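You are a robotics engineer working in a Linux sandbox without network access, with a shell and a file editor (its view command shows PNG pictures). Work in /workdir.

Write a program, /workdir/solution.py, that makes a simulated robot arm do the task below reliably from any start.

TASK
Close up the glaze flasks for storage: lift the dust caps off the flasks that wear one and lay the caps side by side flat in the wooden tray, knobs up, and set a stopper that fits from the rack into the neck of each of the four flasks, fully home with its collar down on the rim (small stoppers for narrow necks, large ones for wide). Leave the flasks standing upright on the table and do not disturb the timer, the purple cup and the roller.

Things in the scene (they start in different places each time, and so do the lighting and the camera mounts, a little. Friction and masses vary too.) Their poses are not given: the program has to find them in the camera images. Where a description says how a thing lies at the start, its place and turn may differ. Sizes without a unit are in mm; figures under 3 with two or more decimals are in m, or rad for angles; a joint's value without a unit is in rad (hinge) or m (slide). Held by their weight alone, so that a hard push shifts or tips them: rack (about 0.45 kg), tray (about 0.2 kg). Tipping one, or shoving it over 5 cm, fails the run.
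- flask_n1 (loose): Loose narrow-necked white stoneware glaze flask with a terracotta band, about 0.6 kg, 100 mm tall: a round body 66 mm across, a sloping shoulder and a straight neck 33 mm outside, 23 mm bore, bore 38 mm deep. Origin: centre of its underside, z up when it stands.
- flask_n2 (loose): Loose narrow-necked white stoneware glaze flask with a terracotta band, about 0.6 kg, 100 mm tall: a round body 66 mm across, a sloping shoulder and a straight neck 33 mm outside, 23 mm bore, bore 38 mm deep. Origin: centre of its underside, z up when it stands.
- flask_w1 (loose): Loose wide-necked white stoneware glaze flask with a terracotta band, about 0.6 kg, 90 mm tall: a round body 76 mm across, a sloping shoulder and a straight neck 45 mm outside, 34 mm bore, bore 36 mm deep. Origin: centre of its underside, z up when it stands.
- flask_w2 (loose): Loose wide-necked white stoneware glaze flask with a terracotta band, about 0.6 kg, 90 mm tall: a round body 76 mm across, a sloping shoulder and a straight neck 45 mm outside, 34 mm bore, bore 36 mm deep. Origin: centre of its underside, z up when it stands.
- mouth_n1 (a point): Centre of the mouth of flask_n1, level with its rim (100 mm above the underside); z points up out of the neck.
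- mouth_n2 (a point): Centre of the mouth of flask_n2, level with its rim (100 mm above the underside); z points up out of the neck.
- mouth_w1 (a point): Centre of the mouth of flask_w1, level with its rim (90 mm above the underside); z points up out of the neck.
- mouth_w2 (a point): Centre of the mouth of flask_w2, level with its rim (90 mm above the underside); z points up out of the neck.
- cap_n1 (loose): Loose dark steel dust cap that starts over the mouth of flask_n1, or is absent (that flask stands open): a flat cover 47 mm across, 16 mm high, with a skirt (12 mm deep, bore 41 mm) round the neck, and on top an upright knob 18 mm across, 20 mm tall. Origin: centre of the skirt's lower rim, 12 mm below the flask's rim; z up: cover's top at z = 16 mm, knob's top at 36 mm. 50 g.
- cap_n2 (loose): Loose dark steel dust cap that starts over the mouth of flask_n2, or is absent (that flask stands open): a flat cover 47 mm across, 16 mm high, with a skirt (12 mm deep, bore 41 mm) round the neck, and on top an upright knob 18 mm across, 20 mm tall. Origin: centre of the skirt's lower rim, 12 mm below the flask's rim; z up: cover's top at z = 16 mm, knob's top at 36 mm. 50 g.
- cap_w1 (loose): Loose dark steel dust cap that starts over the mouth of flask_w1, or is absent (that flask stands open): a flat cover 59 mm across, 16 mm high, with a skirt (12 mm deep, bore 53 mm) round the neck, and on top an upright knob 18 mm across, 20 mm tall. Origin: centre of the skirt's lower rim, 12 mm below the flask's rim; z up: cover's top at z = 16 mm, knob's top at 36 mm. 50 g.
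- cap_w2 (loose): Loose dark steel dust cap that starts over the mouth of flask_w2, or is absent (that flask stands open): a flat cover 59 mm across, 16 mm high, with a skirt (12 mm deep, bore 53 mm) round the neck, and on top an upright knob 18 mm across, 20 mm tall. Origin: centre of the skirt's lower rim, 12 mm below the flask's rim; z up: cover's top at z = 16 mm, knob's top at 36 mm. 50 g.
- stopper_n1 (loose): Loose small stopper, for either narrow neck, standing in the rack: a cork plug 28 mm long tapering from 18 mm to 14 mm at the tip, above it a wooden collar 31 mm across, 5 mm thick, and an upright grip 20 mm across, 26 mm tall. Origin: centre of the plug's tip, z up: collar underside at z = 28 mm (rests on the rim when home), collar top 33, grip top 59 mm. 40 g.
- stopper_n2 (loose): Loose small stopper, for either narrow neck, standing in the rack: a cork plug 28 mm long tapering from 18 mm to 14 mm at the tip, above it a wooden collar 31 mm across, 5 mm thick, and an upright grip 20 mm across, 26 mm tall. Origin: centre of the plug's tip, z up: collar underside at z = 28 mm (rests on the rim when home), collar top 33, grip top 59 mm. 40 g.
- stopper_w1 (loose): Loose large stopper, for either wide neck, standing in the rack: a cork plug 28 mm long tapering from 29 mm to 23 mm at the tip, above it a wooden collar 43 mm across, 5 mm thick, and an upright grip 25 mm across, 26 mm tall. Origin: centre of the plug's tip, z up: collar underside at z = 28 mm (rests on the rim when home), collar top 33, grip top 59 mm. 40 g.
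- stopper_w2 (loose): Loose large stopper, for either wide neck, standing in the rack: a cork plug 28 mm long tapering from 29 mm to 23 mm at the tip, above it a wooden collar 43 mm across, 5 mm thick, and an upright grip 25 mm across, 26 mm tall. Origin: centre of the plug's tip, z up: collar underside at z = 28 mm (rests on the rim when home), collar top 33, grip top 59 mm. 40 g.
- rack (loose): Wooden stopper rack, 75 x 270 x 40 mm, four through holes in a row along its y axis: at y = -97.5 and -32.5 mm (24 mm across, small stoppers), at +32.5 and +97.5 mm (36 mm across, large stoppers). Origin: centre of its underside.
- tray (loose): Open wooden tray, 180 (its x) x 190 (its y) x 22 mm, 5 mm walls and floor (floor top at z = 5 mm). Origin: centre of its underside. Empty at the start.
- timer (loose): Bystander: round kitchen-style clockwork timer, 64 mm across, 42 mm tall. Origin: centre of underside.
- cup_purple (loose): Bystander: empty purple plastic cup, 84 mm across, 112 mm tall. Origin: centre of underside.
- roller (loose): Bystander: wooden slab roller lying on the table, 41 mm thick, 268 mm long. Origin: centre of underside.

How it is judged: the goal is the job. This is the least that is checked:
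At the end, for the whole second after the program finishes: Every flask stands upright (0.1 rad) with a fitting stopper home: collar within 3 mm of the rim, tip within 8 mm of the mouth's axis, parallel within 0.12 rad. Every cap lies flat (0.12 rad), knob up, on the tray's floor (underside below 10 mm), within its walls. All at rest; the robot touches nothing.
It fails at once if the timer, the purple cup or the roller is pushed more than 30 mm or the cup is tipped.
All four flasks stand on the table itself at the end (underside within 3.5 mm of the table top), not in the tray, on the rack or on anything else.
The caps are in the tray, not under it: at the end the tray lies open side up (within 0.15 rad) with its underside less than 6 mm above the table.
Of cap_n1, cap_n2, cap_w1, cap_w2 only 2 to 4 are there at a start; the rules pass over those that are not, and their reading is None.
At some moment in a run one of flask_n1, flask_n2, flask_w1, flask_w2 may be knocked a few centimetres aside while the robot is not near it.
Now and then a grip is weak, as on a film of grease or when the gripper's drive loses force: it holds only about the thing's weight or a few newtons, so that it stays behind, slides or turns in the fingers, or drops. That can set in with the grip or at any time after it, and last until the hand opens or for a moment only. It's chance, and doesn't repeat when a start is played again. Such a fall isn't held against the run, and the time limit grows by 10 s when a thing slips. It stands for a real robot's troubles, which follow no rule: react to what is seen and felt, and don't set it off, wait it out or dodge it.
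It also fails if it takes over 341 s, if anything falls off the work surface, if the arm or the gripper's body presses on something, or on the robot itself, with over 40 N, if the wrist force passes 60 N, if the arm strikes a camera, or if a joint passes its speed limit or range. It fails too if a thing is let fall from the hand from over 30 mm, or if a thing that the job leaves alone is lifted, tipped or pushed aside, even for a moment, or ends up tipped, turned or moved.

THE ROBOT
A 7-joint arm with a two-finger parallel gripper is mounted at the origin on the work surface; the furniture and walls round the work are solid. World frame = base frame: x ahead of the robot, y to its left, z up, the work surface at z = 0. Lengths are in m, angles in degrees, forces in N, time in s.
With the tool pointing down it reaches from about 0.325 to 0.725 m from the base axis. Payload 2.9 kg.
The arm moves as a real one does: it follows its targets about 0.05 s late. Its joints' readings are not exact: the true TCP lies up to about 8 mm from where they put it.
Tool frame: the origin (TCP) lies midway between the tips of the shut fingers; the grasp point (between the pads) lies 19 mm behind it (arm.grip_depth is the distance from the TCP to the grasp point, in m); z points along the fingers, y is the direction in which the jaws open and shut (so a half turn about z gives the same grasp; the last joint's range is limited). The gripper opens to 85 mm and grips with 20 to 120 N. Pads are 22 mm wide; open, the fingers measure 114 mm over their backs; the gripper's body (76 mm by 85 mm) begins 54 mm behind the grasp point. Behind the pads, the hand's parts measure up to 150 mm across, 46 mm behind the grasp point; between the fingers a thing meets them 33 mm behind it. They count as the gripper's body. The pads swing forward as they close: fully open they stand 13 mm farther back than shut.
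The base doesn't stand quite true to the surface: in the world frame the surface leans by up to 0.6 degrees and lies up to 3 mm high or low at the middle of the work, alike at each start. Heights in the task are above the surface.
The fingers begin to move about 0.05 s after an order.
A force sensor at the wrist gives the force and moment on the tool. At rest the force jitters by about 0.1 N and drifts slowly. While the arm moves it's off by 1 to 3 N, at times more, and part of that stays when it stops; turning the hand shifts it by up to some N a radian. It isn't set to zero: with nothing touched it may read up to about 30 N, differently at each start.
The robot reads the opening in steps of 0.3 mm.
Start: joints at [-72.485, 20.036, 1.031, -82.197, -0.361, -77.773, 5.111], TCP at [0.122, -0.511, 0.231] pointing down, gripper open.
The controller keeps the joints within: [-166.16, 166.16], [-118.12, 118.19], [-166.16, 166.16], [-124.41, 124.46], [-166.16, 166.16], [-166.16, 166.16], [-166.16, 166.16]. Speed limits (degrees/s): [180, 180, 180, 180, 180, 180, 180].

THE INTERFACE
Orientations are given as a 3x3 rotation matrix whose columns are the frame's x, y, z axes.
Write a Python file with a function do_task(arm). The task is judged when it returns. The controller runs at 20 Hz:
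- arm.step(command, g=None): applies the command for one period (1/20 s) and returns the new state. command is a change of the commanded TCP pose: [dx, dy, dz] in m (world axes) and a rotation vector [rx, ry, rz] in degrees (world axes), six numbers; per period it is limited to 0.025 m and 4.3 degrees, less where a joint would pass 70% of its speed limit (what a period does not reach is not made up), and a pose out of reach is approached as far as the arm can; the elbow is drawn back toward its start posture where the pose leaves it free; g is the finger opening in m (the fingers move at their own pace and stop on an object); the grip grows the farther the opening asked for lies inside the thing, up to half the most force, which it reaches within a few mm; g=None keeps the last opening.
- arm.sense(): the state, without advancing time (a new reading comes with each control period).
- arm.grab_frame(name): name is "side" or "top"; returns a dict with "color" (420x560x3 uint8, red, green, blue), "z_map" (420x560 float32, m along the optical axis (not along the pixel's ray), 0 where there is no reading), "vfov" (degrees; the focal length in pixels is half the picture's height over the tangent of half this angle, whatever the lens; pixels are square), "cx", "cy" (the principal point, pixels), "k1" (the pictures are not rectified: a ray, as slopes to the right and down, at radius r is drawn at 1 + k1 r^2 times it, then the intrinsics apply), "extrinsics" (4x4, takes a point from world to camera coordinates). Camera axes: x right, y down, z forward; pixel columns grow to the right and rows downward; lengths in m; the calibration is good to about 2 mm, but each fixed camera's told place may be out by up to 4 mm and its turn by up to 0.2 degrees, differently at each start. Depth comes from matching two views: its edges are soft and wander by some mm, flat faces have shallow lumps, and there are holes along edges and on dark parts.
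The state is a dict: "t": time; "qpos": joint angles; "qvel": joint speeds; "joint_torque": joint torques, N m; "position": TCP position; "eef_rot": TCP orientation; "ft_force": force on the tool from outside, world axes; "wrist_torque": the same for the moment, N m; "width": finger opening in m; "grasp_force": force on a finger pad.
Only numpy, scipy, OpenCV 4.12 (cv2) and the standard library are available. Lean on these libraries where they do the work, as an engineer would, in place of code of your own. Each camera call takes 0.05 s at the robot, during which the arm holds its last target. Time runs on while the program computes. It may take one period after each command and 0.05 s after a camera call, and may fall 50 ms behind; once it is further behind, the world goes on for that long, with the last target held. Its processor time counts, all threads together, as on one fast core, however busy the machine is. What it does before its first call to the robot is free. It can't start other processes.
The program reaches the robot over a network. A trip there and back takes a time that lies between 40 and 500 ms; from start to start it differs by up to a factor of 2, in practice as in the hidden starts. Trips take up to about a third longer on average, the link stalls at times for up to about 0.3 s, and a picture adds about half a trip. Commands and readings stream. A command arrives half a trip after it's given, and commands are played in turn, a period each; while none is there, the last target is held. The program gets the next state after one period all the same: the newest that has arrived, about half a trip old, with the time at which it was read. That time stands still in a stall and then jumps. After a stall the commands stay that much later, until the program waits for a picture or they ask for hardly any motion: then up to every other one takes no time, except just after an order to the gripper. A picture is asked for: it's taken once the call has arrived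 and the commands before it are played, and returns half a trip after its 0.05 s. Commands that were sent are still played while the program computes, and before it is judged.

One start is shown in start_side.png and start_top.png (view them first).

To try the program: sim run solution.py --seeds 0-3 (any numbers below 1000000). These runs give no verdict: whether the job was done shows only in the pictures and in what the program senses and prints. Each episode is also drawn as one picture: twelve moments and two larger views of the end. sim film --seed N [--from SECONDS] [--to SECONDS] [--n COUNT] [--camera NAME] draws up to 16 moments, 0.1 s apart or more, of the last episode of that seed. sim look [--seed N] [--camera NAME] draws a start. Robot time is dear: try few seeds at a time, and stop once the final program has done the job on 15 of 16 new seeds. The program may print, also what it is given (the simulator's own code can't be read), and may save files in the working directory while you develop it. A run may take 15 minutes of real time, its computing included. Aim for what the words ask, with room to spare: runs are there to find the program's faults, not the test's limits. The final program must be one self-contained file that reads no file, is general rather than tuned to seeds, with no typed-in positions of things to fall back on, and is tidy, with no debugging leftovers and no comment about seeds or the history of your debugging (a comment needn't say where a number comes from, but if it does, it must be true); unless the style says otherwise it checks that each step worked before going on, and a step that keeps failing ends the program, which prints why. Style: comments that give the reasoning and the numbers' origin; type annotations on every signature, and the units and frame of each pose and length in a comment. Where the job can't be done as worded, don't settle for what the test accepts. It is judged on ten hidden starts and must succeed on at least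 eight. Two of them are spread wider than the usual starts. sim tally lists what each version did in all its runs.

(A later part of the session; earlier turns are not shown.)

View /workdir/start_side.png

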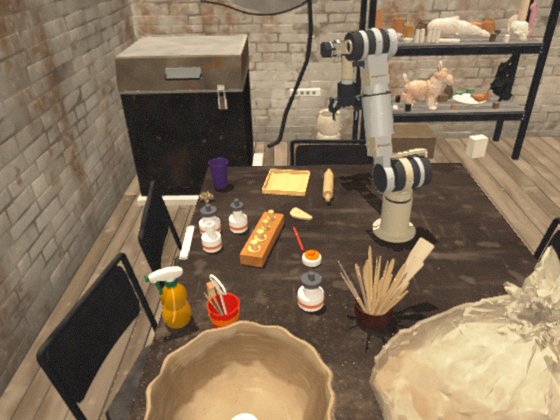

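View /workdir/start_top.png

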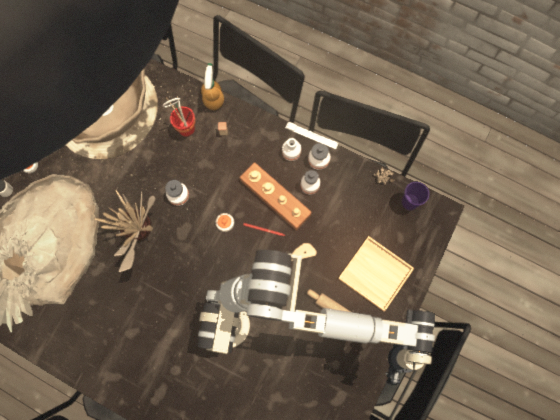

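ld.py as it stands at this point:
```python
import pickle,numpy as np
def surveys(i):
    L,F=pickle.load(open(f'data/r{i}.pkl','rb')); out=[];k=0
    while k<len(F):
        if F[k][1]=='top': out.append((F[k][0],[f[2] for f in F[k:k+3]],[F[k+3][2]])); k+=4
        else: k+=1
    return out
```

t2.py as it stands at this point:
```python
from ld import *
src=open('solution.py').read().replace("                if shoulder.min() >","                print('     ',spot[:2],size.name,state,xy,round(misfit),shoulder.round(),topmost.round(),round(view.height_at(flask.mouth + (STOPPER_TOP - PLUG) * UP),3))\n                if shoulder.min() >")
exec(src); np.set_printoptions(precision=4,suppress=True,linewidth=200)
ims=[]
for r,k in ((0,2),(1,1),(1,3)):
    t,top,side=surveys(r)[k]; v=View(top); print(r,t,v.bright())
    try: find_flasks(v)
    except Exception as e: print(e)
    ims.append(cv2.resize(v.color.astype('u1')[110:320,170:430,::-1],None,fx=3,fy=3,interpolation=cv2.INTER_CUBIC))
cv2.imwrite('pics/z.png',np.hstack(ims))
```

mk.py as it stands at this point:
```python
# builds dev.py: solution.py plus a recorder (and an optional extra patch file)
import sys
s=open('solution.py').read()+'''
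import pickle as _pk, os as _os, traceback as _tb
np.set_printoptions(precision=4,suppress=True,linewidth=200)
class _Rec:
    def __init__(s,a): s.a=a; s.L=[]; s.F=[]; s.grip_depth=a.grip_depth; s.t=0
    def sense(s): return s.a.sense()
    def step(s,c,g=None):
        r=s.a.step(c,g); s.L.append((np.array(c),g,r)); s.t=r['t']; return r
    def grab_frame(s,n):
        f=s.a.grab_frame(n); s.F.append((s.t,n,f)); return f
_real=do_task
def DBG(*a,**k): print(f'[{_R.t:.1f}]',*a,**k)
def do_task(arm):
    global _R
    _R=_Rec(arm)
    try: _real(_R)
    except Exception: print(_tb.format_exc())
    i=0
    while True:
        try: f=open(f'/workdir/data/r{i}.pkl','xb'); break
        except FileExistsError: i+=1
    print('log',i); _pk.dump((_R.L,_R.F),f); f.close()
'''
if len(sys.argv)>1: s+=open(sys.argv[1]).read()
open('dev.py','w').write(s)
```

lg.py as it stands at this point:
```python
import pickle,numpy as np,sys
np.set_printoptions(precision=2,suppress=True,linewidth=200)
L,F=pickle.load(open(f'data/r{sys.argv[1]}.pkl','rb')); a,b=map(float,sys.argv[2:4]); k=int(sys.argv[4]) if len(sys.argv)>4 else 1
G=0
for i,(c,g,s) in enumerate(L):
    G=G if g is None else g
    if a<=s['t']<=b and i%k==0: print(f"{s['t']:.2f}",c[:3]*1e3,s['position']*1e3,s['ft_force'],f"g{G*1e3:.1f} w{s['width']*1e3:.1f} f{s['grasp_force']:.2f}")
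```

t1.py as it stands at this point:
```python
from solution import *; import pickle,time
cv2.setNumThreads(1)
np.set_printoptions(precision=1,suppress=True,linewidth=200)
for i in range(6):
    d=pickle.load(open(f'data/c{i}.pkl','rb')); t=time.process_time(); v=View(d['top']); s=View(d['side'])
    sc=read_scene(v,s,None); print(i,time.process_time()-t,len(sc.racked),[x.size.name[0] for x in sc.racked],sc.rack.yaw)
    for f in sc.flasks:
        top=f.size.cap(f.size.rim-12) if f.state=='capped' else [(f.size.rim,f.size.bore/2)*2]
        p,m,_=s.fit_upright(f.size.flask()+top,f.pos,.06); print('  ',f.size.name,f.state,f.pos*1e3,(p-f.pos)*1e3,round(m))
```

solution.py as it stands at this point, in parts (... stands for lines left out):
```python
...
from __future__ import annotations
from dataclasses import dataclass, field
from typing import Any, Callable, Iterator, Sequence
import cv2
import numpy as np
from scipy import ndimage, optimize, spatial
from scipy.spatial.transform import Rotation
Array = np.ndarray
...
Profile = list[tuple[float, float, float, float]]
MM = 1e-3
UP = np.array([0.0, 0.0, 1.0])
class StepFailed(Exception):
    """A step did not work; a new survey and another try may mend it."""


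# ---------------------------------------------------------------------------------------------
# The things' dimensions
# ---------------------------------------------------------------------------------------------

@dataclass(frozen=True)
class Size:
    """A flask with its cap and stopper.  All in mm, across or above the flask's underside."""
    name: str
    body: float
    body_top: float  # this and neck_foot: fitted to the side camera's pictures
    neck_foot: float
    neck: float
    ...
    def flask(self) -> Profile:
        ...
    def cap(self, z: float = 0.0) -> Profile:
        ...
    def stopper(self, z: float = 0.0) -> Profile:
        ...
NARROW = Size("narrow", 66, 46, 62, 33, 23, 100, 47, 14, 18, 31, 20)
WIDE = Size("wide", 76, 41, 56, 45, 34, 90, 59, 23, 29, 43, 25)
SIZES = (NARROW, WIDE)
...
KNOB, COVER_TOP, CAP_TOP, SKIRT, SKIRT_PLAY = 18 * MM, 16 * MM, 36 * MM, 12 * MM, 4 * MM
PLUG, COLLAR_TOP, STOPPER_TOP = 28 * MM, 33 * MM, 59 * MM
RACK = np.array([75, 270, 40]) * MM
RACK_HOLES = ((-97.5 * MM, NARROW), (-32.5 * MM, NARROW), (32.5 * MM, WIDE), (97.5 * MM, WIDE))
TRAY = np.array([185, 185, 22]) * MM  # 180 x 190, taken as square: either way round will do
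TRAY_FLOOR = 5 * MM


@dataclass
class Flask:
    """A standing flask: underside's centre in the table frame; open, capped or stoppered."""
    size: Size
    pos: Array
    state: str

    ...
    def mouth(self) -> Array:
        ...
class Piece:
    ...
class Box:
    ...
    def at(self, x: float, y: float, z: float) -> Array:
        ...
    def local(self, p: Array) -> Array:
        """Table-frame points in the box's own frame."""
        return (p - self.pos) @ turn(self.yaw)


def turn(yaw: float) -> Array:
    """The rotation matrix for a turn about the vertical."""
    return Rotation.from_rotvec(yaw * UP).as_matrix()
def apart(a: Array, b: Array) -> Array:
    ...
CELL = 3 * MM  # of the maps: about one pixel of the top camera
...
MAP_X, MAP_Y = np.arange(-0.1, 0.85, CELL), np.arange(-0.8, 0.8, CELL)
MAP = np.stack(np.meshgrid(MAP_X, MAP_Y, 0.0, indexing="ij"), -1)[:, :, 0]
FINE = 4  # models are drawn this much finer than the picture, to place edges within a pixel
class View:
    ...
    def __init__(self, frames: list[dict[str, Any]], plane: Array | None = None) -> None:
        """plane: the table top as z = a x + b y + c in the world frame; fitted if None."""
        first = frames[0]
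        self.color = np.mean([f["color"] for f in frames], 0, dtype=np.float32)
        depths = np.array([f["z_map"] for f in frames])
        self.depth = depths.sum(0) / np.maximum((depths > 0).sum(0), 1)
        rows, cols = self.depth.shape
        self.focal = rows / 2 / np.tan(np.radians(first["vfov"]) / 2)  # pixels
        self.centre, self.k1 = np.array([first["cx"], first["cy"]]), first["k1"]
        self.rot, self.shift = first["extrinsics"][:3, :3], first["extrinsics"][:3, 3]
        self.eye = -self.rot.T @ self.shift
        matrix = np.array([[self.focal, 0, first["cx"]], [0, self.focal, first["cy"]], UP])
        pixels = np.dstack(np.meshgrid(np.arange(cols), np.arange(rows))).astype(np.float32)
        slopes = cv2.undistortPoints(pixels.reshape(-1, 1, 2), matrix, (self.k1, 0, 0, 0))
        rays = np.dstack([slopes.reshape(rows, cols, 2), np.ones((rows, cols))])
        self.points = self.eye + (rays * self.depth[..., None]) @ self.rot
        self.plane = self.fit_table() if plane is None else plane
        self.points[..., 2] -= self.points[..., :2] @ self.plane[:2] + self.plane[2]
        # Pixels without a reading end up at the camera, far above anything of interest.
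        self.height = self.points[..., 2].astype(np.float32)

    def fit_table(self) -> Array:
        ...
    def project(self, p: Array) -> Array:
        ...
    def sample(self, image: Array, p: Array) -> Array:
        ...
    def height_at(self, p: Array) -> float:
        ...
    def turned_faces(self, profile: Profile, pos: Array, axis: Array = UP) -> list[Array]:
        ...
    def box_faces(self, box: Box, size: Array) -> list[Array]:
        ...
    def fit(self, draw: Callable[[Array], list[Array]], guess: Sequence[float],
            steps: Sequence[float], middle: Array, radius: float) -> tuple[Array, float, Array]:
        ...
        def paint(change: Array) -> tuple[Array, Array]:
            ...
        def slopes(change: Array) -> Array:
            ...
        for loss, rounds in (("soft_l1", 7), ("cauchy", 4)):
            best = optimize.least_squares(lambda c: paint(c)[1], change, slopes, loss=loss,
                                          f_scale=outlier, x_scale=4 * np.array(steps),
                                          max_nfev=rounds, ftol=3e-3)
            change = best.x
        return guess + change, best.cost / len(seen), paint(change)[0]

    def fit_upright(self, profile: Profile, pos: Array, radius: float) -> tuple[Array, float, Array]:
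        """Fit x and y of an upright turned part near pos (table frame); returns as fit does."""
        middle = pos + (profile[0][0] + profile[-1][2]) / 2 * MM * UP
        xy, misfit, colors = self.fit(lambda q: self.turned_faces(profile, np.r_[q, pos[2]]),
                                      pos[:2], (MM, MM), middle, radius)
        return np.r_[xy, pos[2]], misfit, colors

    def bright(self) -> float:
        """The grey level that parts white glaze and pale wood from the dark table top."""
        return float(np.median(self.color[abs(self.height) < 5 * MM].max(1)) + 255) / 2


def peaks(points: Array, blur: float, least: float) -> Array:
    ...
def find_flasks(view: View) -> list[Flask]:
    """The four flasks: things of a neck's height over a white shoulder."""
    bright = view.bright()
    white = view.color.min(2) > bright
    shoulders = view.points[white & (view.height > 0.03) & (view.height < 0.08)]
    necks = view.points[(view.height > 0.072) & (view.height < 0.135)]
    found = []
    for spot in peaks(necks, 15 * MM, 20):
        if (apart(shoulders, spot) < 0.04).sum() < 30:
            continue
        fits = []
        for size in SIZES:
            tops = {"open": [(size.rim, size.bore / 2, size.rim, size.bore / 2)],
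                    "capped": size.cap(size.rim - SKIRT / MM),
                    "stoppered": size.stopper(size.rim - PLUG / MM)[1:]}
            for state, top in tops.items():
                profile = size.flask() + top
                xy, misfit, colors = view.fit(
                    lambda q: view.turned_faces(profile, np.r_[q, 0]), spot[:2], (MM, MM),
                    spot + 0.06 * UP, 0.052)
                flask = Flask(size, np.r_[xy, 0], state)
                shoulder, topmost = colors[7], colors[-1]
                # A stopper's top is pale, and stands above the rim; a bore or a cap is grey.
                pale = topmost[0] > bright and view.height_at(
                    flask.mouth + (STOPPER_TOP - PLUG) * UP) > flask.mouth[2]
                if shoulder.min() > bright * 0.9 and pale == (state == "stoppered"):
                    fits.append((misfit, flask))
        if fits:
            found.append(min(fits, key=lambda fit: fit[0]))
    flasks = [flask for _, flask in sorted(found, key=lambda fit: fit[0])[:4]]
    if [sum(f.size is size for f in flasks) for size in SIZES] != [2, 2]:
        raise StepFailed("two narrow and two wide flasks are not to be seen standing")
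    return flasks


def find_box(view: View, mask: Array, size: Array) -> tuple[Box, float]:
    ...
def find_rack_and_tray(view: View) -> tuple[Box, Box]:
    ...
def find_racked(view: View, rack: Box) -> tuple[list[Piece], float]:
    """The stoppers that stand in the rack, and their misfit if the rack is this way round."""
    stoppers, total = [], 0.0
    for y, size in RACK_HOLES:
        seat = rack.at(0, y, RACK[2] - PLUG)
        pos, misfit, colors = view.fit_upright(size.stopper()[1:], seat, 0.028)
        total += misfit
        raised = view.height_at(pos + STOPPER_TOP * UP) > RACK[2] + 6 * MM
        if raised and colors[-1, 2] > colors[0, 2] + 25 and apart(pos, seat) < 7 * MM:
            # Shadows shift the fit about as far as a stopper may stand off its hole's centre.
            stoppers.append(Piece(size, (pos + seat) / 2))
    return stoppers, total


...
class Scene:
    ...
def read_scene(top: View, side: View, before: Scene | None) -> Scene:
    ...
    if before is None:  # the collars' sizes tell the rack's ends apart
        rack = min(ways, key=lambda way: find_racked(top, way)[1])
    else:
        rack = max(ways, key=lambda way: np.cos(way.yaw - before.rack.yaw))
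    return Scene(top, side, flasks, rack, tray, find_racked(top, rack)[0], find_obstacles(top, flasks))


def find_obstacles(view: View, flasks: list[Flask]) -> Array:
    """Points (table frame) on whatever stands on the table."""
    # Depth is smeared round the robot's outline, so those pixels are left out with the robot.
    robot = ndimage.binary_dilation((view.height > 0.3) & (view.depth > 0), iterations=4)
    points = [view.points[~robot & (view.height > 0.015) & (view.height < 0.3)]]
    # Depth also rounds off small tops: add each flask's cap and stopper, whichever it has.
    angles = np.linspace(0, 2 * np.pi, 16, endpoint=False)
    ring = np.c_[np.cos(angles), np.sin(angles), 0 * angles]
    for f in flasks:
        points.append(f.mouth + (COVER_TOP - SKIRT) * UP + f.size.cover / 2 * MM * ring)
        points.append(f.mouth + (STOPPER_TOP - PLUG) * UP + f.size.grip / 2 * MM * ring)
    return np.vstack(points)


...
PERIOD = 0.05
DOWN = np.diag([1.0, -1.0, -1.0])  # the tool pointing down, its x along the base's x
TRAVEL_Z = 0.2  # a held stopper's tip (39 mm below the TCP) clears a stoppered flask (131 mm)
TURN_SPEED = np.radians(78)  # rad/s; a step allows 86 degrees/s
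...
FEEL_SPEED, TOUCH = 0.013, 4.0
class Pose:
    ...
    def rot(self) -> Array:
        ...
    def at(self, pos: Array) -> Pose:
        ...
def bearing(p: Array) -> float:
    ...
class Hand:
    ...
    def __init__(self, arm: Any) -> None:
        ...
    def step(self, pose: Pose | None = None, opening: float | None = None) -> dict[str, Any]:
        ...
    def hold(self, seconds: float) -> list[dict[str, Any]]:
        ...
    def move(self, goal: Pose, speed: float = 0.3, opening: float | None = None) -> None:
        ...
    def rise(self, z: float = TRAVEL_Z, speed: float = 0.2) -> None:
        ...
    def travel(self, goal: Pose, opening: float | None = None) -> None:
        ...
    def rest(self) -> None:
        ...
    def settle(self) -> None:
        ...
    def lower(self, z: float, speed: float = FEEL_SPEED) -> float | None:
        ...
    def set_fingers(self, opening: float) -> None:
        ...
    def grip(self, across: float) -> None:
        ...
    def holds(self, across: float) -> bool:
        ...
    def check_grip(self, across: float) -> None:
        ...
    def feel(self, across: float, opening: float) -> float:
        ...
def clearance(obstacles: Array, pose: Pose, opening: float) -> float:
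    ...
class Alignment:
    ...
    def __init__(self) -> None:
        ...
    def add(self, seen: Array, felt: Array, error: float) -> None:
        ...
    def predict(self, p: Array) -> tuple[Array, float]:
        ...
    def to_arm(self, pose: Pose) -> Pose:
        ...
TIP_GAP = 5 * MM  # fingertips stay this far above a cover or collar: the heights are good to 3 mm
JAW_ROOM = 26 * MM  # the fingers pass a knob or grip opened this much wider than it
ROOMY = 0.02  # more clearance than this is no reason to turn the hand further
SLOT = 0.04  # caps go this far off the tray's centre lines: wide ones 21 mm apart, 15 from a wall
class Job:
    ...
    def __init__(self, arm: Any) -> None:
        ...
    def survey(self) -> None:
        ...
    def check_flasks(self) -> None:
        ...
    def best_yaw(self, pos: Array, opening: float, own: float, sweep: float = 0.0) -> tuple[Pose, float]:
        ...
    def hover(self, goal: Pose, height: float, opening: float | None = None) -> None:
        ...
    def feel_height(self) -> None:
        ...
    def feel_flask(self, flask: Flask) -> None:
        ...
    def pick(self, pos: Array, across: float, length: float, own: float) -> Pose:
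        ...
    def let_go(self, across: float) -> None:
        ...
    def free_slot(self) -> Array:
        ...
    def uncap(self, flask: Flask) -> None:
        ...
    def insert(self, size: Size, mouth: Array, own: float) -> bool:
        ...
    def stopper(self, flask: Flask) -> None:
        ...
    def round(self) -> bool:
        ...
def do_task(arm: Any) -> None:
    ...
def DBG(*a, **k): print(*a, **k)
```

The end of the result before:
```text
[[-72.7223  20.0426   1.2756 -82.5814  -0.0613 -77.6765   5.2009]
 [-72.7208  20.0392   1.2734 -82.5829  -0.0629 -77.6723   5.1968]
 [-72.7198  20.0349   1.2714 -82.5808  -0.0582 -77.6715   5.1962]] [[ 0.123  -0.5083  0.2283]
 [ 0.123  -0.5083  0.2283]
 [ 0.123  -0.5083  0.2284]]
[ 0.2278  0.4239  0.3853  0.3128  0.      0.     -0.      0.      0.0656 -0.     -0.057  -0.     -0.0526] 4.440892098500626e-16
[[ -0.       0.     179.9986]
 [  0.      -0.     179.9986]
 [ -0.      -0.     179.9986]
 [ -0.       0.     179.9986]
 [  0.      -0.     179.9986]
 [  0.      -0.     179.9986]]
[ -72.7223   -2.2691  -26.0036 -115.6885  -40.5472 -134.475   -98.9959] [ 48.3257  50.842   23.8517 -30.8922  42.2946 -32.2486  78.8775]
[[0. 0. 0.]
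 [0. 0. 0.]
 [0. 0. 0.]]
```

```bash
cd /workdir; cat > drop.py <<'E'

def _real(arm):
    cv2.setNumThreads(1)
    j=Job(arm); j.survey(); j.check_flasks=lambda:None; j.feel_height(); sc=j.scene; h=j.hand
    j.feel_flask(min(sc.flasks,key=lambda f:(f.state!='open',f.size.cover)))
    rng=np.random.default_rng(int(sc.rack.pos[0]*1e6))
    spots=[]
    def free():
        best=None
        for _ in range(300):
            r,a=rng.uniform(.42,.64),rng.uniform(-.45,.8); p=np.array([r*np.cos(a),r*np.sin(a),0])
            d=min([apart(sc.obstacles,p).min()]+[apart(p,q)-.03 for q in spots])
            if best is None or d>best[0]: best=(d,p)
        spots.append(best[1]); return best[1]
    def drop(p):
        h.rise(); g=Pose(np.r_[p[:2],.2],bearing(p)); a=h.pose
        d=(a.pos-g.pos); d/=np.linalg.norm(d)
        h.move(g.at(g.pos+d*.05))
        for k in range(12): h.step(h.pose.at(h.pose.pos-d*min(k+1,12-k,4)*.002),.05 if k>=3 else None)
        h.hold(.3); DBG('dropped at',p)
    for s in sc.racked:
        try: j.pick(s.pos+COLLAR_TOP*UP,s.size.grip*MM,.026,.03); drop(free())
        except StepFailed as e: DBG(e)
    def snap():
        h.travel(h.start); h.hold(2)
        [arm.grab_frame('top') for _ in range(3)]; arm.grab_frame('side')
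    snap()
    ed=[sc.rack.at(.045,.05,0),sc.tray.at(.09,0,0),sc.rack.at(-.045,-.08,0),free()]
    for f,p in zip([f for f in sc.flasks if f.state=='capped'],ed):
        try: j.pick(f.mouth+.004*UP,KNOB,.02,.04); drop(p)
        except StepFailed as e: DBG(e)
    snap()
E
python3 - <<'E'
s=open('solution.py').read()
s=s.replace('''        self.depth = depths.sum(0) / np.maximum((depths > 0).sum(0), 1)
''','''        depth = depths.sum(0) / np.maximum((depths > 0).sum(0), 1)
        nearest = ndimage.distance_transform_edt(depth == 0, return_indices=True)[1]
        self.depth = depth[tuple(nearest)]  # holes take the nearest reading
''').replace('''        # Pixels without a reading end up at the camera, far above anything of interest.
''','').replace("(view.height > 0.3) & (view.depth > 0)","view.height > 0.3")
s=s.replace("necks = view.points[(view.height > 0.072) & (view.height < 0.135)]","necks = view.points[(view.height > 0.055) & (view.height < 0.135)]").replace("peaks(necks, 15 * MM, 20)","peaks(necks, 18 * MM, 60)")
s=s.replace("pale = topmost[0] > bright and","pale = topmost[0] > max(bright, topmost[2] + 22) and")
s=s.replace('''    bright = view.bright()
    white = view.color.min(2) > bright
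''','''    bright = view.bright()
    white = (view.color.min(2) > bright) & (np.ptp(view.color, axis=2) < 45)
''')
open('solution.py','w').write(s)
E
cat > t2.py <<'E'
from ld import *; import time,sys,glob
from solution import *; np.set_printoptions(precision=1,suppress=True,linewidth=200); cv2.setNumThreads(1)
for i in range(6):
    v=View(pickle.load(open(f'data/c{i}.pkl','rb'))['top']); print([(f.size.name[0]+f.state[0],f.pos[:2]*1e3) for f in find_flasks(v)])
for r in (0,1):
  for t,top,side in surveys(r):
    v=View(top); t0=time.process_time()
    try: print(r,t,[(f.size.name[0]+f.state[0],f.pos[:2]*1e3) for f in find_flasks(v)],time.process_time()-t0)
    except Exception as e: print(e)
E
OMP_NUM_THREADS=1 python3 t2.py; python3 mk.py drop.py; time sim run dev.py --seeds 2-4 | grep -v -e chk -e felt
```

```text
[('wc', array([ 655.6, -117.4])), ('nc', array([561.4,  85.9])), ('wc', array([361.1, 327. ])), ('nc', array([649.4, 193.2]))]
[('nc', array([627.5, -76.9])), ('wc', array([435.9, 265. ])), ('no', array([649.8, 151.3])), ('wo', array([588.2,  72.9]))]
[('nc', array([ 623. , -185.6])), ('nc', array([595.9, -77.5])), ('wo', array([486.4, 342.2])), ('wo', array([558.5, 267.1]))]
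[('no', array([569.6, -33.7])), ('wc', array([381.2, 220.2])), ('nc', array([663.5, 118.4])), ('wo', array([671.7, -30.3]))]
[('wc', array([668.9, -83.2])), ('nc', array([556.6, -88. ])), ('wo', array([340.2, 289.4])), ('no', array([655. ,  96.8]))]
[('wc', array([624. , -88.5])), ('wc', array([567.4, 224.6])), ('no', array([418.8, 380.3])), ('no', array([622.7, 132.7]))]
0 0 [('wc', array([ 655.6, -117.4])), ('nc', array([561.4,  85.9])), ('wc', array([361.1, 327. ])), ('nc', array([649.4, 193.2]))] 1.3576522129999997
0 57.925 [('wc', array([361.2, 327. ])), ('wo', array([ 656.5, -117.9])), ('nc', array([649.4, 193. ])), ('nc', array([502.6,  89. ]))] 1.1183607920000007
0 90.8 [('wo', array([ 656.5, -118. ])), ('wc', array([361.1, 327. ])), ('nc', array([649.3, 193.3])), ('no', array([512.6,  94.8]))] 1.1305540290000007
0 90.8 [('wc', array([361.1, 327.1])), ('wo', array([ 656.5, -117.8])), ('nc', array([649.3, 193.3])), ('no', array([512.7,  94.8]))] 1.092031726
1 0 [('no', array([569.6, -33.7])), ('wc', array([381.2, 220.2])), ('nc', array([663.5, 118.4])), ('wo', array([671.7, -30.3]))] 1.0465267779999987
1 57.85 [('wc', array([381.3, 220.2])), ('wo', array([633.8,  27.3])), ('no', array([568.8, -33.4])), ('no', array([662.3, 118.4]))] 1.073651782999999
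1 81.0917 [('wo', array([633.7,  27.3])), ('wo', array([381.6, 221.2])), ('no', array([568.5, -33.4])), ('no', array([662.3, 118.3]))] 0.9606348010000012
1 217.4833 [('ws', array([381.2, 221.1])), ('ws', array([634.9,  28.2])), ('no', array([569.9, -33. ])), ('ns', array([663.6, 119.7]))] 1.1106643649999999
seed 2: ran (114.76 s, 1.97 s of it while the program computed)
  peaks (forces smoothed over 0.04 s; joint_speed as a share of its limit): {'wrist_N': 15.09, 'joint_speed': 0.52}
  printed:
    [11.3] dz -0.0004637965297929203
    [24.6] feel 3.167
    [35.1] feel 1.0895000000000001
    [42.9] gripped 0.007186082253791755 None 0.017728 58.49118947982788
    [48.4] dropped at [0.4364 0.4241 0.    ]
    [55.9] gripped 0.005132038065702066 None 0.017728 58.46424579620361
    [60.4] dropped at [0.3234 0.3208 0.    ]
    [67.0] gripped 0.008656079648443726 None 0.022991 58.61619472503662
    [70.7] dropped at [ 0.5993 -0.1938  0.    ]
    [76.5] gripped 0.006298698550735463 None 0.022991 58.637791872024536
    [80.0] dropped at [0.5518 0.2173 0.    ]
    [94.8] gripped 0.054640955744954776 None 0.015235 58.94466519355774
    [96.1] the fingers stand at 11 mm, not at the 18 mm of the thing to be held
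    [102.0] gripped 0.04168216281285193 None 0.015235 58.84028613567352
    [107.9] dropped at [ 0.6121 -0.3676  0.    ]
    log 4
seed 3: ran (110.46 s, 2.22 s of it while the program computed)
  peaks (forces smoothed over 0.04 s; joint_speed as a share of its limit): {'wrist_N': 19.65, 'joint_speed': 0.39}
  printed:
    [10.6] dz 0.0034903372445636172
    [25.2] feel -3.538000000000003
    [31.8] feel -7.139000000000003
    [41.7] gripped 0.007096703747970251 None 0.018005 58.443843126297
    [43.2] the fingers stand at 13 mm, not at the 20 mm of the thing to be held
    [50.3] gripped 0.007583254364605725 None 0.018005 58.42171847820282
    [55.4] dropped at [0.3367 0.3181 0.    ]
    [61.5] gripped 0.0032657967510100055 None 0.022991 58.62194538116455
    [64.9] dropped at [0.6224 0.1223 0.    ]
    [72.7] gripped 0.0066173154367679884 None 0.022991 58.7063330411911
    [77.0] dropped at [ 0.4446 -0.1843  0.    ]
    [89.3] gripped 0.030000000000000006 None 0.015512000000000001 58.68870735168457
    [92.9] dropped at [0.5207 0.1086 0.    ]
    [100.8] gripped 0.03000000000000001 None 0.015512000000000001 58.86907875537872
    [104.8] dropped at [ 0.3618 -0.3393  0.    ]
    log 3
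seed 4: ran (109.3 s, 2.61 s of it while the program computed)
  peaks (forces smoothed over 0.04 s; joint_speed as a share of its limit): {'wrist_N': 21.71, 'joint_speed': 0.4}
  printed:
    [12.1] dz 0.0070196589656485765
    [26.4] feel -4.5520000000000005
    [34.1] feel 7.044999999999999
    [41.5] gripped 0.0072266203596056955 None 0.017728 58.45775485038757
    [46.2] dropped at [0.4318 0.4125 0.    ]
    [52.0] gripped 0.007896426315071127 None 0.017728 58.456302881240845
    [56.3] dropped at [ 0.4472 -0.1599  0.    ]
    [62.4] gripped 0.004880497749681654 None 0.022991 58.626317381858826
    [66.0] dropped at [0.4915 0.3176 0.    ]
    [70.9] gripped 0.004472181759008972 None 0.022991 58.58777403831482
    [75.4] dropped at [ 0.6021 -0.2046  0.    ]
    [91.2] gripped 0.040180260432231156 None 0.015235 59.094430804252625
    [94.6] dropped at [0.5156 0.1324 0.    ]
    [100.0] gripped 0.06100000000000001 None 0.015235 58.93671154975891
    [103.5] dropped at [ 0.4356 -0.3619  0.    ]
    log 2
seed 2 drawn, picture: /workdir/pics/film_12_2.png
seed 3 drawn, picture: /workdir/pics/film_12_3.png
seed 4 drawn, picture: /workdir/pics/film_12_4.png
3 run

real	4m28.506s
user	0m0.034s
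sys	0m0.001s
```

```bash
cd /workdir; cat > t3.py <<'E'
from ld import *
from solution import *
rows=[]
for r in (4,3,2):
    t,top,side=surveys(r)[-1]; v=View(top); s=View(side)
    up=lambda a: cv2.resize(a,None,fx=3,fy=3,interpolation=cv2.INTER_CUBIC)
    h=cv2.applyColorMap(np.clip((v.height+.005)/.07*255,0,255).astype('u1'),cv2.COLORMAP_TURBO)
    rows.append(np.hstack([up(v.color.astype('u1')[125:315,155:420,::-1]),up(h[125:315,155:420]),up(s.color.astype('u1')[160:350,175:345,::-1])]))
cv2.imwrite('pics/z.png',np.vstack(rows))
E
python3 t3.py; python3 lg.py 4 94.7 96 2;  python3 lg.py 3 41.6 43 2; sim tally
```

View /workdir/pics/z.png

```text
94.76 [0. 0. 0.] [627.22 -79.82 113.23] [ 0.14 -2.23 -7.14] g11.0 w15.2 f58.82
94.85 [0.   0.   0.51] [627.22 -79.79 113.19] [-0.28 -2.56 -5.84] g11.0 w15.2 f58.88
94.96 [0.   0.   2.19] [627.08 -79.78 113.17] [-0.02 -2.29 -8.53] g11.0 w16.3 f31.40
95.05 [0.   0.   3.27] [626.83 -79.61 112.57] [-0.18 -2.49 -9.16] g11.0 w18.0 f1.29
95.13 [0.   0.   3.72] [626.82 -79.56 112.56] [-0.37 -2.62 -9.39] g11.0 w18.0 f1.10
95.26 [0.   0.   3.57] [627.71 -79.64 115.21] [-0.69 -2.6  -9.63] g11.0 w18.0 f0.86
95.35 [0.   0.   2.81] [627.21 -79.46 118.63] [ -0.88  -2.56 -10.18] g11.0 w18.0 f0.69
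95.45 [0.   0.   1.43] [627.55 -79.51 126.96] [ 0.13 -1.95 -9.9 ] g11.0 w17.7 f1.06
95.56 [0.   0.   1.01] [628.01 -79.52 136.87] [ 0.06 -1.9  -8.93] g11.0 w11.1 f0.00
95.65 [0.   0.   4.22] [628.19 -79.69 143.51] [ 0.06 -1.94 -9.14] g11.0 w11.1 f0.00
95.74 [0. 0. 6.] [628.21 -79.6  147.5 ] [-0.59 -2.5  -9.09] g11.0 w11.1 f0.00
95.85 [0.   0.   6.36] [627.9  -79.13 149.35] [-0.31 -2.09 -9.91] g11.0 w11.1 f0.00
95.95 [0.   0.   5.29] [627.63 -79.4  155.87] [-0.45 -2.12 -9.67] g11.0 w11.1 f0.00
41.60 [0. 0. 0.] [462.76 -27.23  52.32] [3.21 0.32 4.47] g13.0 w18.0 f58.49
41.71 [0. 0. 0.] [462.74 -27.25  52.28] [ 2.94 -0.    4.69] g13.0 w18.0 f58.44
41.80 [0.   0.   1.43] [462.8  -27.22  52.16] [ 3.51 -0.24  0.61] g13.0 w18.3 f47.52
41.90 [0.   0.   2.81] [462.81 -27.15  52.11] [ 3.14 -0.28  0.48] g13.0 w19.9 f2.09
42.00 [0.   0.   3.57] [461.37 -27.13  52.36] [ 2.98 -0.07 -0.55] g13.0 w19.9 f1.38
42.10 [0.   0.   3.72] [459.3  -26.96  56.96] [ 3.76 -0.02 -0.1 ] g13.0 w20.2 f0.89
42.20 [0.   0.   3.27] [460.03 -26.58  65.35] [ 3.06  0.09 -0.27] g13.0 w19.9 f0.68
42.31 [0.   0.   2.19] [461.38 -26.26  74.57] [3.24 0.22 0.59] g13.0 w18.8 f0.08
42.40 [0.   0.   0.51] [461.89 -26.57  80.71] [2.73 0.6  0.43] g13.0 w13.0 f0.00
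42.49 [0.   0.   3.19] [462.43 -26.74  85.31] [ 3.07 -0.2   0.34] g13.0 w13.0 f0.00
42.60 [0.   0.   6.49] [462.36 -26.95  87.48] [ 3.02 -0.1  -0.31] g13.0 w13.0 f0.00
42.71 [0.   0.   8.69] [461.98 -26.94  94.13] [ 2.9  -0.46 -0.56] g13.0 w13.0 f0.00
42.80 [0.   0.   9.79] [462.37 -26.76 106.37] [ 3.9  -0.65 -0.26] g13.0 w13.0 f0.00
42.90 [0.   0.   9.79] [462.56 -26.81 123.82] [3.49 0.52 0.27] g13.0 w13.0 f0.00
43.00 [0.   0.   8.69] [462.63 -27.03 143.46] [ 2.56 -0.01 -0.49] g13.0 w13.0 f0.00
version 1, cap.py: 6 runs, on seeds 0-5; peak wrist force 0 N, highest fall 0 mm, largest shift of a thing to be left alone 0 mm
version 2, ex.py: 1 runs, on seeds 0; peak wrist force 30 N, highest fall 0 mm, largest shift of a thing to be left alone 0 mm
version 3, dev.py: 2 runs, on seeds 0-1; peak wrist force 25 N, highest fall 0 mm, largest shift of a thing to be left alone 2 mm
version 4, dev.py: 3 runs, on seeds 2-4; peak wrist force 22 N, highest fall 136 mm, largest shift of a thing to be left alone 6 mm
The program as it stands hasn't run.
```

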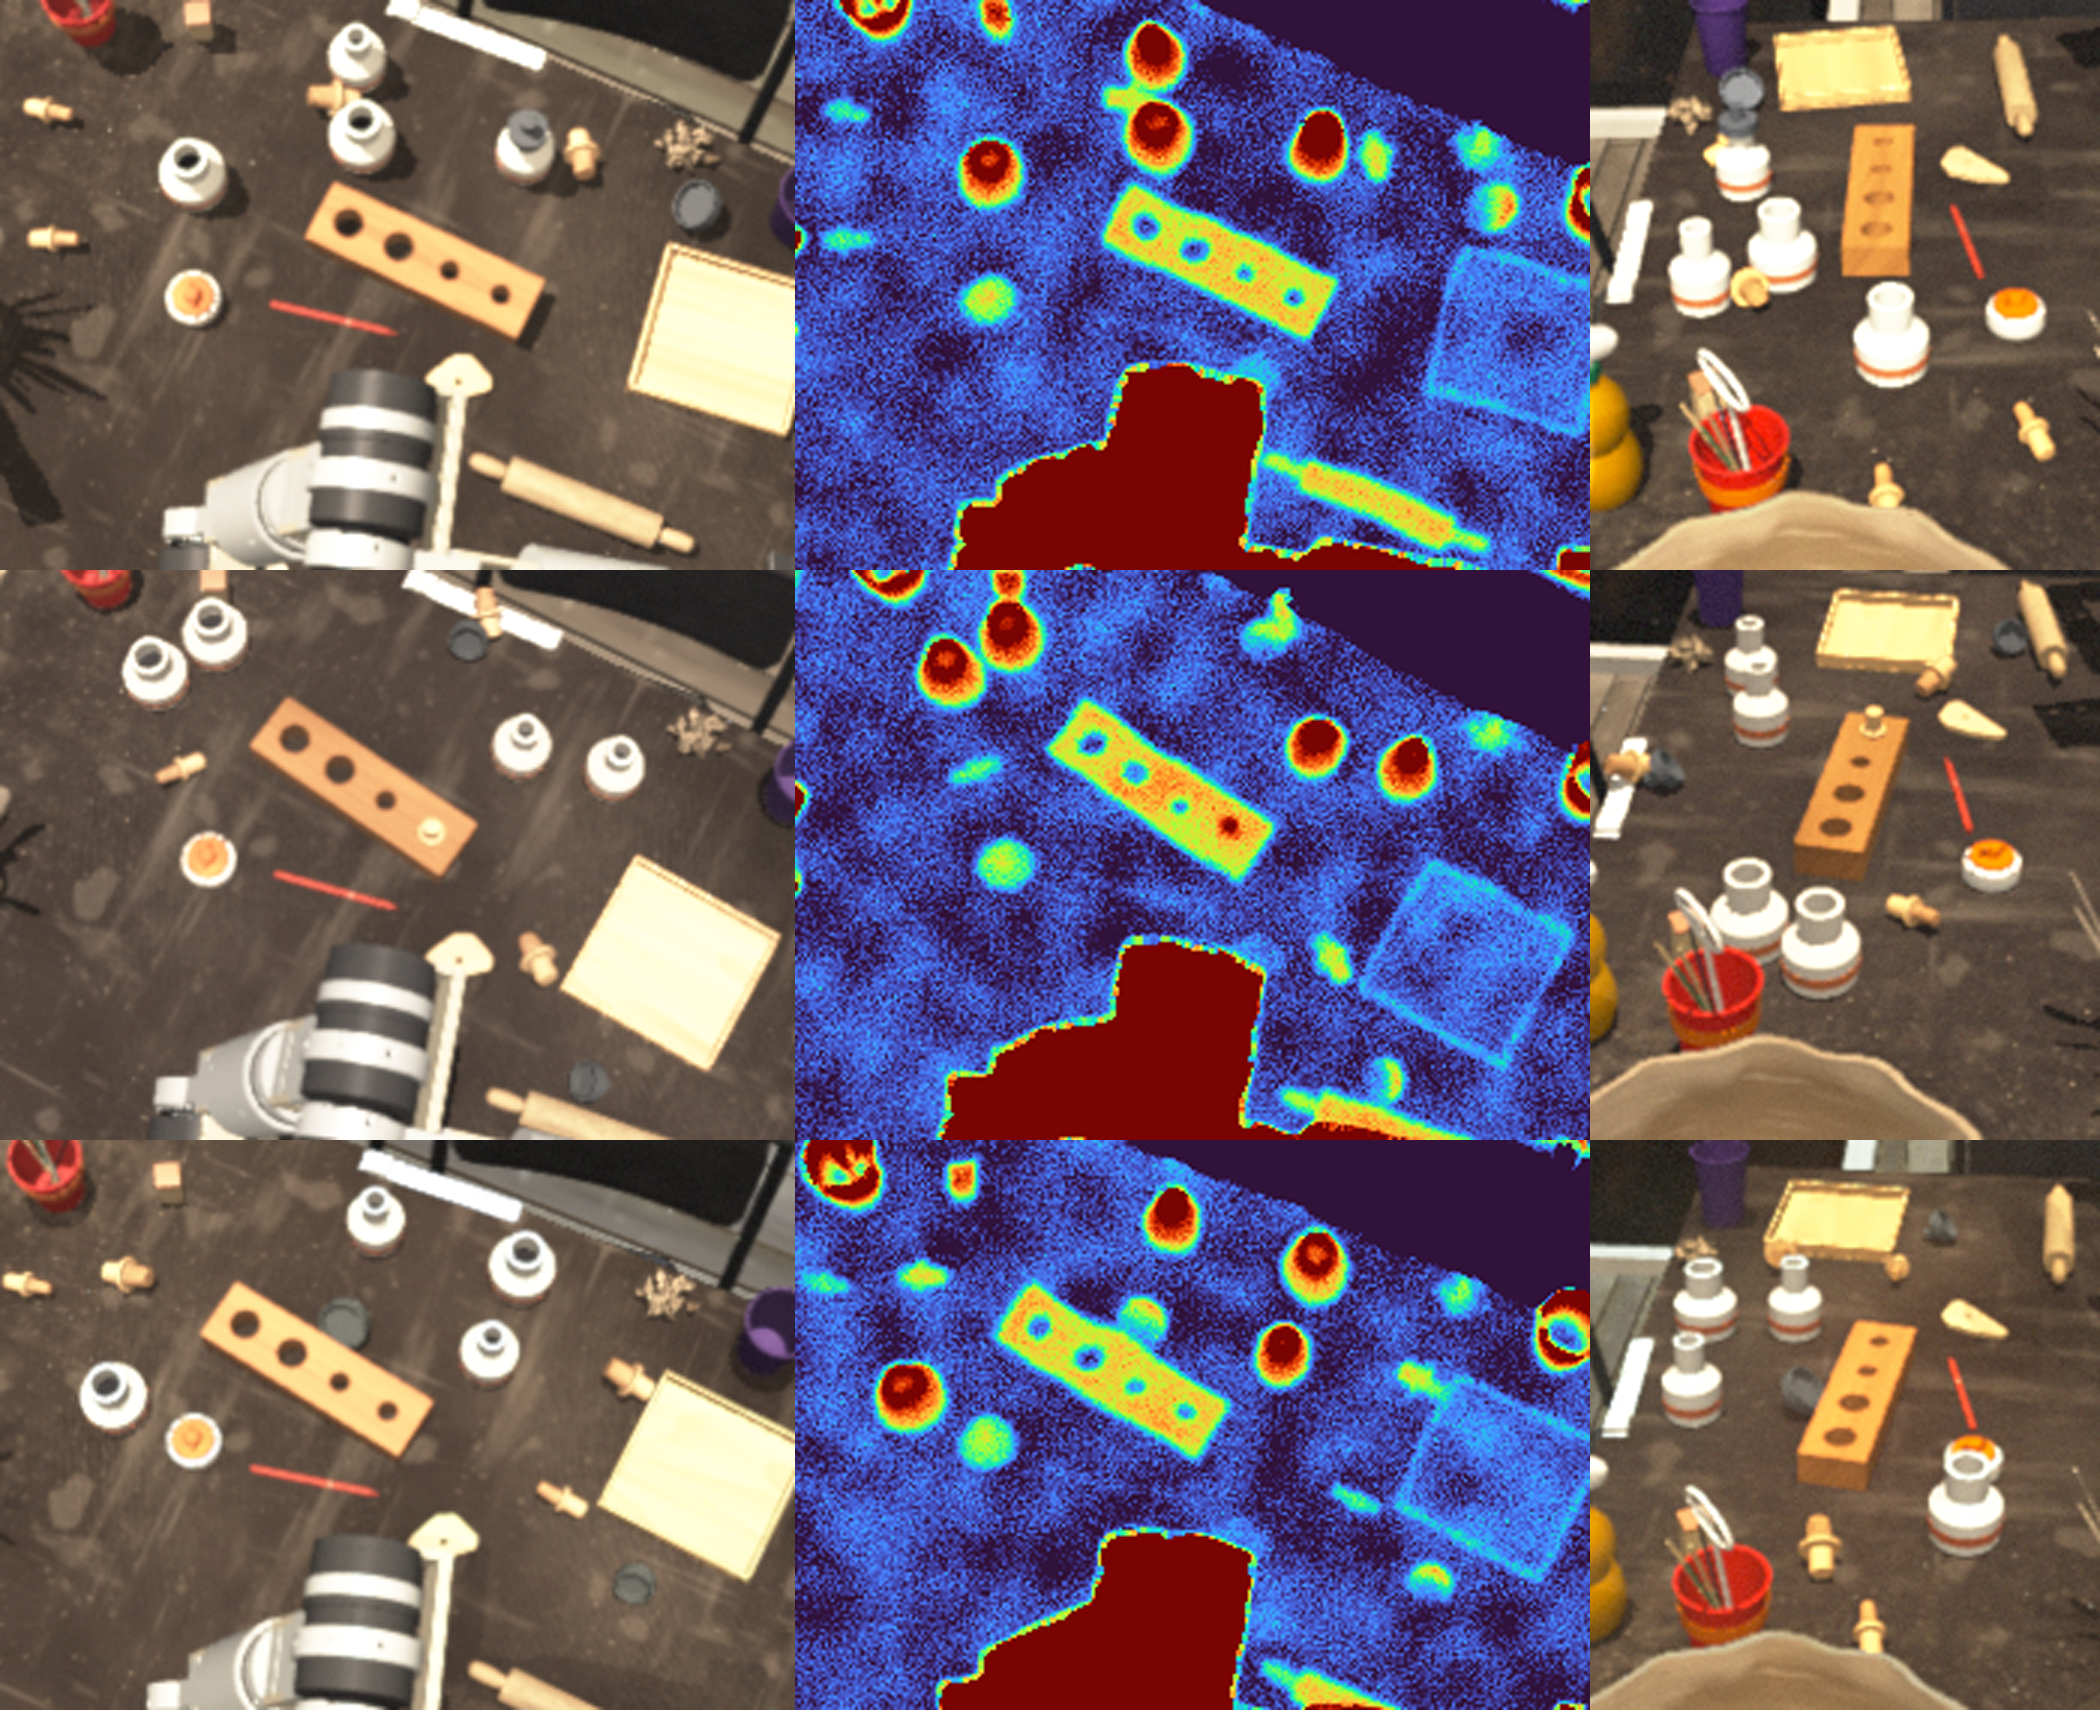

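```bash
cd /workdir; python3 - <<'E'
s=open('solution.py').read()
a=s.index('@dataclass\nclass Piece'); b=s.index('@dataclass\nclass Box')
s=s[:a]+'''@dataclass
class Piece:
    """A "cap" or a "stopper": its origin in the table frame, and how its z axis points."""
    kind: str
    size: Size
    pos: Array
    heading: float = 0.0  # about the vertical, from the x axis
    pitch: float = np.pi / 2  # above the horizontal

    @property
    def axis(self) -> Array:
        """Its z axis in the table frame."""
        return turn(self.heading) @ (np.cos(self.pitch), 0, np.sin(self.pitch))

    @property
    def upright(self) -> bool:
        """Whether its knob or grip points up."""
        return self.pitch > 1.5

    @property
    def profile(self) -> Profile:
        """Its shape."""
        return self.size.cap() if self.kind == "cap" else self.size.stopper()

    @property
    def middle(self) -> Array:
        """The centre of its widest part, cover or collar, in the table frame."""
        z0, _, z1, _ = max(self.profile, key=lambda section: section[1])
        return self.pos + (z0 + z1) / 2 * MM * self.axis

    def rests(self) -> list[float]:
        """The pitches at which it can lie on a flat surface: one for each face of its hull."""
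        outline = np.reshape(self.profile, (-1, 2))
        normals = spatial.ConvexHull(np.vstack([outline, outline * (1, -1)])).equations
        return [float(np.arctan2(-nz, nr)) for nz, nr, _ in normals if nr > -1e-9]

    def laid(self, x: float, y: float, heading: float, pitch: float, floor: float) -> Piece:
        """This piece resting on a surface of height floor, its middle over x, y (table frame)."""
        piece = Piece(self.kind, self.size, np.zeros(3), heading, pitch)
        lowest = (np.reshape(self.profile, (-1, 2)) @ (np.sin(pitch), -np.cos(pitch))).min() * MM
        piece.pos = np.r_[(x, y) - piece.middle[:2], floor - lowest]
        return piece


'''+s[b:]
s=s.replace('''        return (p - self.pos) @ turn(self.yaw)
''','''        return (p - self.pos) @ turn(self.yaw)

    def inset(self, p: Array, size: Array) -> Array:
        """How far table-frame points lie inside the outline of a box of this size."""
        return (size / 2 - abs(self.local(p)))[..., :2].min(-1)
''')
a=s.index('    def fit_upright'); b=s.index('    def bright')
s=s[:a]+'''    def fit_upright(self, profile: Profile, pos: Array, middle: Array,
                    radius: float) -> tuple[Array, float, Array]:
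        """Fit the place of an upright turned part near pos (table frame); otherwise as fit."""
        xy, misfit, colors = self.fit(lambda q: self.turned_faces(profile, np.r_[q, pos[2]]),
                                      pos[:2], (MM, MM), middle, radius)
        return np.r_[xy, pos[2]], misfit, colors

    def height_misfit(self, piece: Piece, floor: float, spot: Array) -> float:
        """The mean square gap between the heights seen round spot and those the piece would give."""
        n = 19  # pixels: about a stopper's length
        corner = np.round(self.project(spot)) - n // 2
        across = np.linalg.svd(piece.axis[None])[2][1:]
        disc = np.array([(r * np.cos(a), r * np.sin(a)) for r in np.linspace(0.1, 1, 10)
                         for a in np.linspace(0, 2 * np.pi, int(64 * r))]) @ across
        slices = np.vstack([np.linspace(part[:2], part[2:], 14) for part in piece.profile]) * MM
        points = piece.pos + slices[:, :1, None] * piece.axis + slices[:, 1:, None] * disc
        if piece.kind == "cap":  # hollow inside the skirt, whose wall is 3 mm thick
            radii = slices[:, 1:] * np.linalg.norm(disc, axis=1)
            points = points[(slices[:, :1] > SKIRT) | (radii > (piece.size.cover / 2 - 3) * MM)]
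        points = points.reshape(-1, 3)
        col, row = np.clip(np.round(self.project(points) - corner), -1, n).astype(int).T + 1
        drawn = np.full((n + 2, n + 2), floor)
        np.maximum.at(drawn, (row, col), points[:, 2])
        drawn = cv2.GaussianBlur(drawn, (0, 0), 1.5)[1:-1, 1:-1]  # the depth's soft edges
        gap = cv2.getRectSubPix(self.height, (n, n), tuple(corner + n // 2)) - drawn
        return float(np.mean(np.minimum(gap ** 2, 0.012 ** 2)))  # neighbours count only so much

'''+s[b:]
a=s.index('        fits = []\n        for size in SIZES'); b=s.index('    flasks = [flask for _, flask')
s=s[:a]+'''        fits = []
        for size in SIZES:
            for state, top in (("stoppered", size.stopper(size.rim - PLUG / MM)[1:]),
                               ("capped", size.cap(size.rim - SKIRT / MM)),
                               ("open", [(size.rim, size.bore / 2, size.rim, size.bore / 2)])):
                pos, misfit, colors = view.fit_upright(size.flask() + top, spot,
                                                       spot + 0.06 * UP, 0.052)
                flask = Flask(size, pos, state)
                shoulder, (red, _, blue) = colors[7], colors[-1]
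                # A stopper's top is yellowish and stands above the rim; a bore or a cap is grey.
                if state == "stoppered" and not (red > max(bright, blue + 22) and view.height_at(
                        flask.mouth + (STOPPER_TOP - PLUG) * UP) > flask.mouth[2]):
                    continue
                if shoulder.min() > 0.9 * bright:
                    fits.append((misfit, flask))
                if state == "stoppered":
                    break
        if fits:
            found.append(min(fits, key=lambda fit: fit[0]))
'''+s[b:]
s=s.replace("view.fit_upright(size.stopper()[1:], seat, 0.028)","view.fit_upright(size.stopper()[1:], seat, seat + 0.043 * UP, 0.028)").replace("Piece(size, (pos + seat) / 2)",'Piece("stopper", size, (pos + seat) / 2)')
a=s.index('@dataclass\nclass Scene'); b=s.index('def find_obstacles')
s=s[:a]+'''def find_cap_on(view: View, flask: Flask) -> Piece:
    """The cap on a flask; one that slipped from the fingers may have landed off centre."""
    seat = flask.mouth - SKIRT * UP
    below = view.turned_faces(flask.size.flask(), flask.pos)
    xy = view.fit(lambda q: below + view.turned_faces(flask.size.cap(), np.r_[q, seat[2]]),
                  seat[:2], (MM, MM), flask.mouth, 0.045)[0]
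    return Piece("cap", flask.size, np.r_[xy, seat[2]])


def fit_loose(view: View, like: Piece, spot: Array, floor: float) -> tuple[float, Piece]:
    """The resting pose in which a piece best explains the picture at spot, and its misfit."""
    middle = spot + (floor + 0.015) * UP

    def fit(pitch: float, guess: Sequence[float]) -> tuple[float, Piece]:
        """Fit x, y and, if the guess has one, the heading."""
        def lay(q: Array) -> Piece:
            """The piece for these parameters."""
            return like.laid(q[0], q[1], q[2] if len(q) > 2 else 0.0, pitch, floor)

        def draw(q: Array) -> list[Array]:
            """Its faces."""
            piece = lay(q)
            return view.turned_faces(like.profile, piece.pos, piece.axis)

        q, misfit, _ = view.fit(draw, guess, (MM, MM, 0.05)[:len(guess)], middle, 0.042)
        hm = view.height_misfit(lay(q), floor, middle)
        DBG2(like.kind, like.size.name, np.degrees([pitch, *q[2:]]).round(), q[:2] * 1e3, round(misfit), round(hm * 1e6, 1))
        # The outline tells the place and heading, the heights tell the pitch.
        return misfit * hm, lay(q)

    fits = []
    for pitch in like.rests():
        if abs(pitch) > 1.5:
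            fits.append(fit(pitch, spot[:2]))
            continue
        headings = sorted(np.radians(np.arange(0, 360, 30)), key=lambda heading: view.height_misfit(
            like.laid(spot[0], spot[1], heading, pitch, floor), floor, middle))
        fits += [fit(pitch, np.r_[spot[:2], headings[0] + half]) for half in (0, np.pi)]
    return min(fits, key=lambda f: f[0])


@dataclass
class Scene:
    """What a survey saw; the steps keep it up to date until the next one."""
    top: View
    side: View
    flasks: list[Flask]
    rack: Box
    tray: Box
    racked: list[Piece]  # stoppers in the rack's holes
    obstacles: Array  # points, table frame
    loose: list[Piece] = field(default_factory=list)  # caps off their flasks, fallen stoppers

    def floor(self, p: Array) -> Array:
        """The height of what a thing would lie on at table-frame points."""
        return np.select([self.rack.inset(p, RACK) > 0, self.tray.inset(p, TRAY) > 0],
                         [RACK[2], TRAY_FLOOR], 0.0)

    def count(self, kind: str, size: Size) -> int:
        """How many caps or stoppers of a size are accounted for."""
        state = "capped" if kind == "cap" else "stoppered"
        return (sum(f.size is size and f.state == state for f in self.flasks)
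                + sum(p.size is size and p.kind == kind for p in self.racked + self.loose))


def read_scene(top: View, side: View, first: Scene | None) -> Scene:
    """Find everything in one pair of views; first is the scene at the start, if this isn't."""
    flasks = find_flasks(top)
    rack, tray = find_rack_and_tray(top)
    ways = (rack, Box(rack.pos, rack.yaw + np.pi))
    if first is None:  # the collars' sizes tell the rack's ends apart
        rack = min(ways, key=lambda way: find_racked(top, way)[1])
    else:
        rack = max(ways, key=lambda way: np.cos(way.yaw - first.rack.yaw))
    scene = Scene(top, side, flasks, rack, tray, find_racked(top, rack)[0],
                  find_obstacles(top, flasks))
    if first is not None:
        find_loose(scene, first)
    return scene


def find_loose(scene: Scene, first: Scene) -> None:
    """Add the missing caps and stoppers to the scene: they are what has risen since the start."""
    view = scene.top
    floor = scene.floor(view.points)
    before = np.where(floor > 0, floor, first.top.height)
    for flask in first.flasks:
        before[apart(first.top.points, flask.pos) < 0.045] = 0
    risen = cv2.GaussianBlur(view.height - before, (0, 0), 1) > 8 * MM
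    risen &= (view.height - floor > 8 * MM) & (view.height < 0.1)
    risen &= ~robot_pixels(view) & ~robot_pixels(first.top)
    for flask in scene.flasks:
        risen &= apart(view.points, flask.pos) > flask.size.body / 2 * MM + 4 * MM
    for stopper in scene.racked:
        risen &= apart(view.points, stopper.pos) > 0.024
    risen = ndimage.binary_opening(risen, np.ones((3, 3)))
    points, colors = view.points[risen], view.color[risen]
    fits = []
    for spot in peaks(points, 12 * MM, 15):
        near = apart(points, spot) < 0.02
        red, _, blue = np.median(colors[near], 0)
        kind = "stopper" if red > 1.15 * blue + 10 else "cap"  # wood and cork, or grey steel
        DBG2("spot", spot, near.sum(), red, blue)
        fits += [fit_loose(view, Piece(kind, size, spot), spot, float(scene.floor(spot)))
                 for size in SIZES if scene.count(kind, size) < first.count(kind, size)]
    for _, piece in sorted(fits, key=lambda fit: fit[0]):
        if (scene.count(piece.kind, piece.size) < first.count(piece.kind, piece.size)
                and all(apart(piece.middle, other.middle) > 0.025 for other in scene.loose)):
            scene.loose.append(piece)


def robot_pixels(view: View) -> Array:
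    """Where the robot is seen, with the band round it in which the depth is smeared."""
    return ndimage.binary_dilation(view.height > 0.3, iterations=4)


'''+s[b:]
s=s.replace('''    # Depth is smeared round the robot's outline, so those pixels are left out with the robot.
    robot = ndimage.binary_dilation(view.height > 0.3, iterations=4)
    points = [view.points[~robot & (view.height > 0.015) & (view.height < 0.3)]]''','''    points = [view.points[~robot_pixels(view) & (view.height > 0.015)]]''')
s+='\n\ndef DBG2(*a): pass\n'
open('solution.py','w').write(s)
E
cat > t3.py <<'E'
from ld import *; import solution,sys,time
from solution import *; np.set_printoptions(precision=3,suppress=True,linewidth=200); cv2.setNumThreads(1)
if 'v' in sys.argv: solution.DBG2=print
rows=[]
for r in (4,3,2,1):
    S=surveys(r); v0=View(S[0][1]); first=read_scene(v0,None,None)
    t,top,side=S[-1]; t0=time.process_time(); v=View(top,v0.plane); sc=read_scene(v,None,first)
    print('==',r,time.process_time()-t0,[f.size.name[0]+f.state[0] for f in sc.flasks],len(sc.racked))
    im=cv2.resize(v.color.astype('u1')[...,::-1],None,fx=4,fy=4,interpolation=cv2.INTER_CUBIC)
    for p in sc.loose:
        print('  ->',p.kind,p.size.name,p.middle,np.degrees([p.heading,p.pitch]).round())
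        for f in v.turned_faces(p.profile,p.pos,p.axis)[::2]: cv2.polylines(im,[cv2.convexHull(((f+.5)*4-.5).round().astype('i4'))],True,(0,255,0))
        cv2.circle(im,((v.project(p.pos)+.5)*4).astype(int),3,(0,0,255),-1)
        if 'c' in sys.argv: pass
    for f in first.flasks:
        if f.state=='capped': print('   cap off',(find_cap_on(v0,f).pos-f.pos)[:2]*1e3)
    rows.append(im[125*4:315*4,155*4:420*4])
cv2.imwrite('pics/z.png',np.vstack([np.hstack(rows[:2]),np.hstack(rows[2:])]))
E
OMP_NUM_THREADS=1 python3 t3.py v
```

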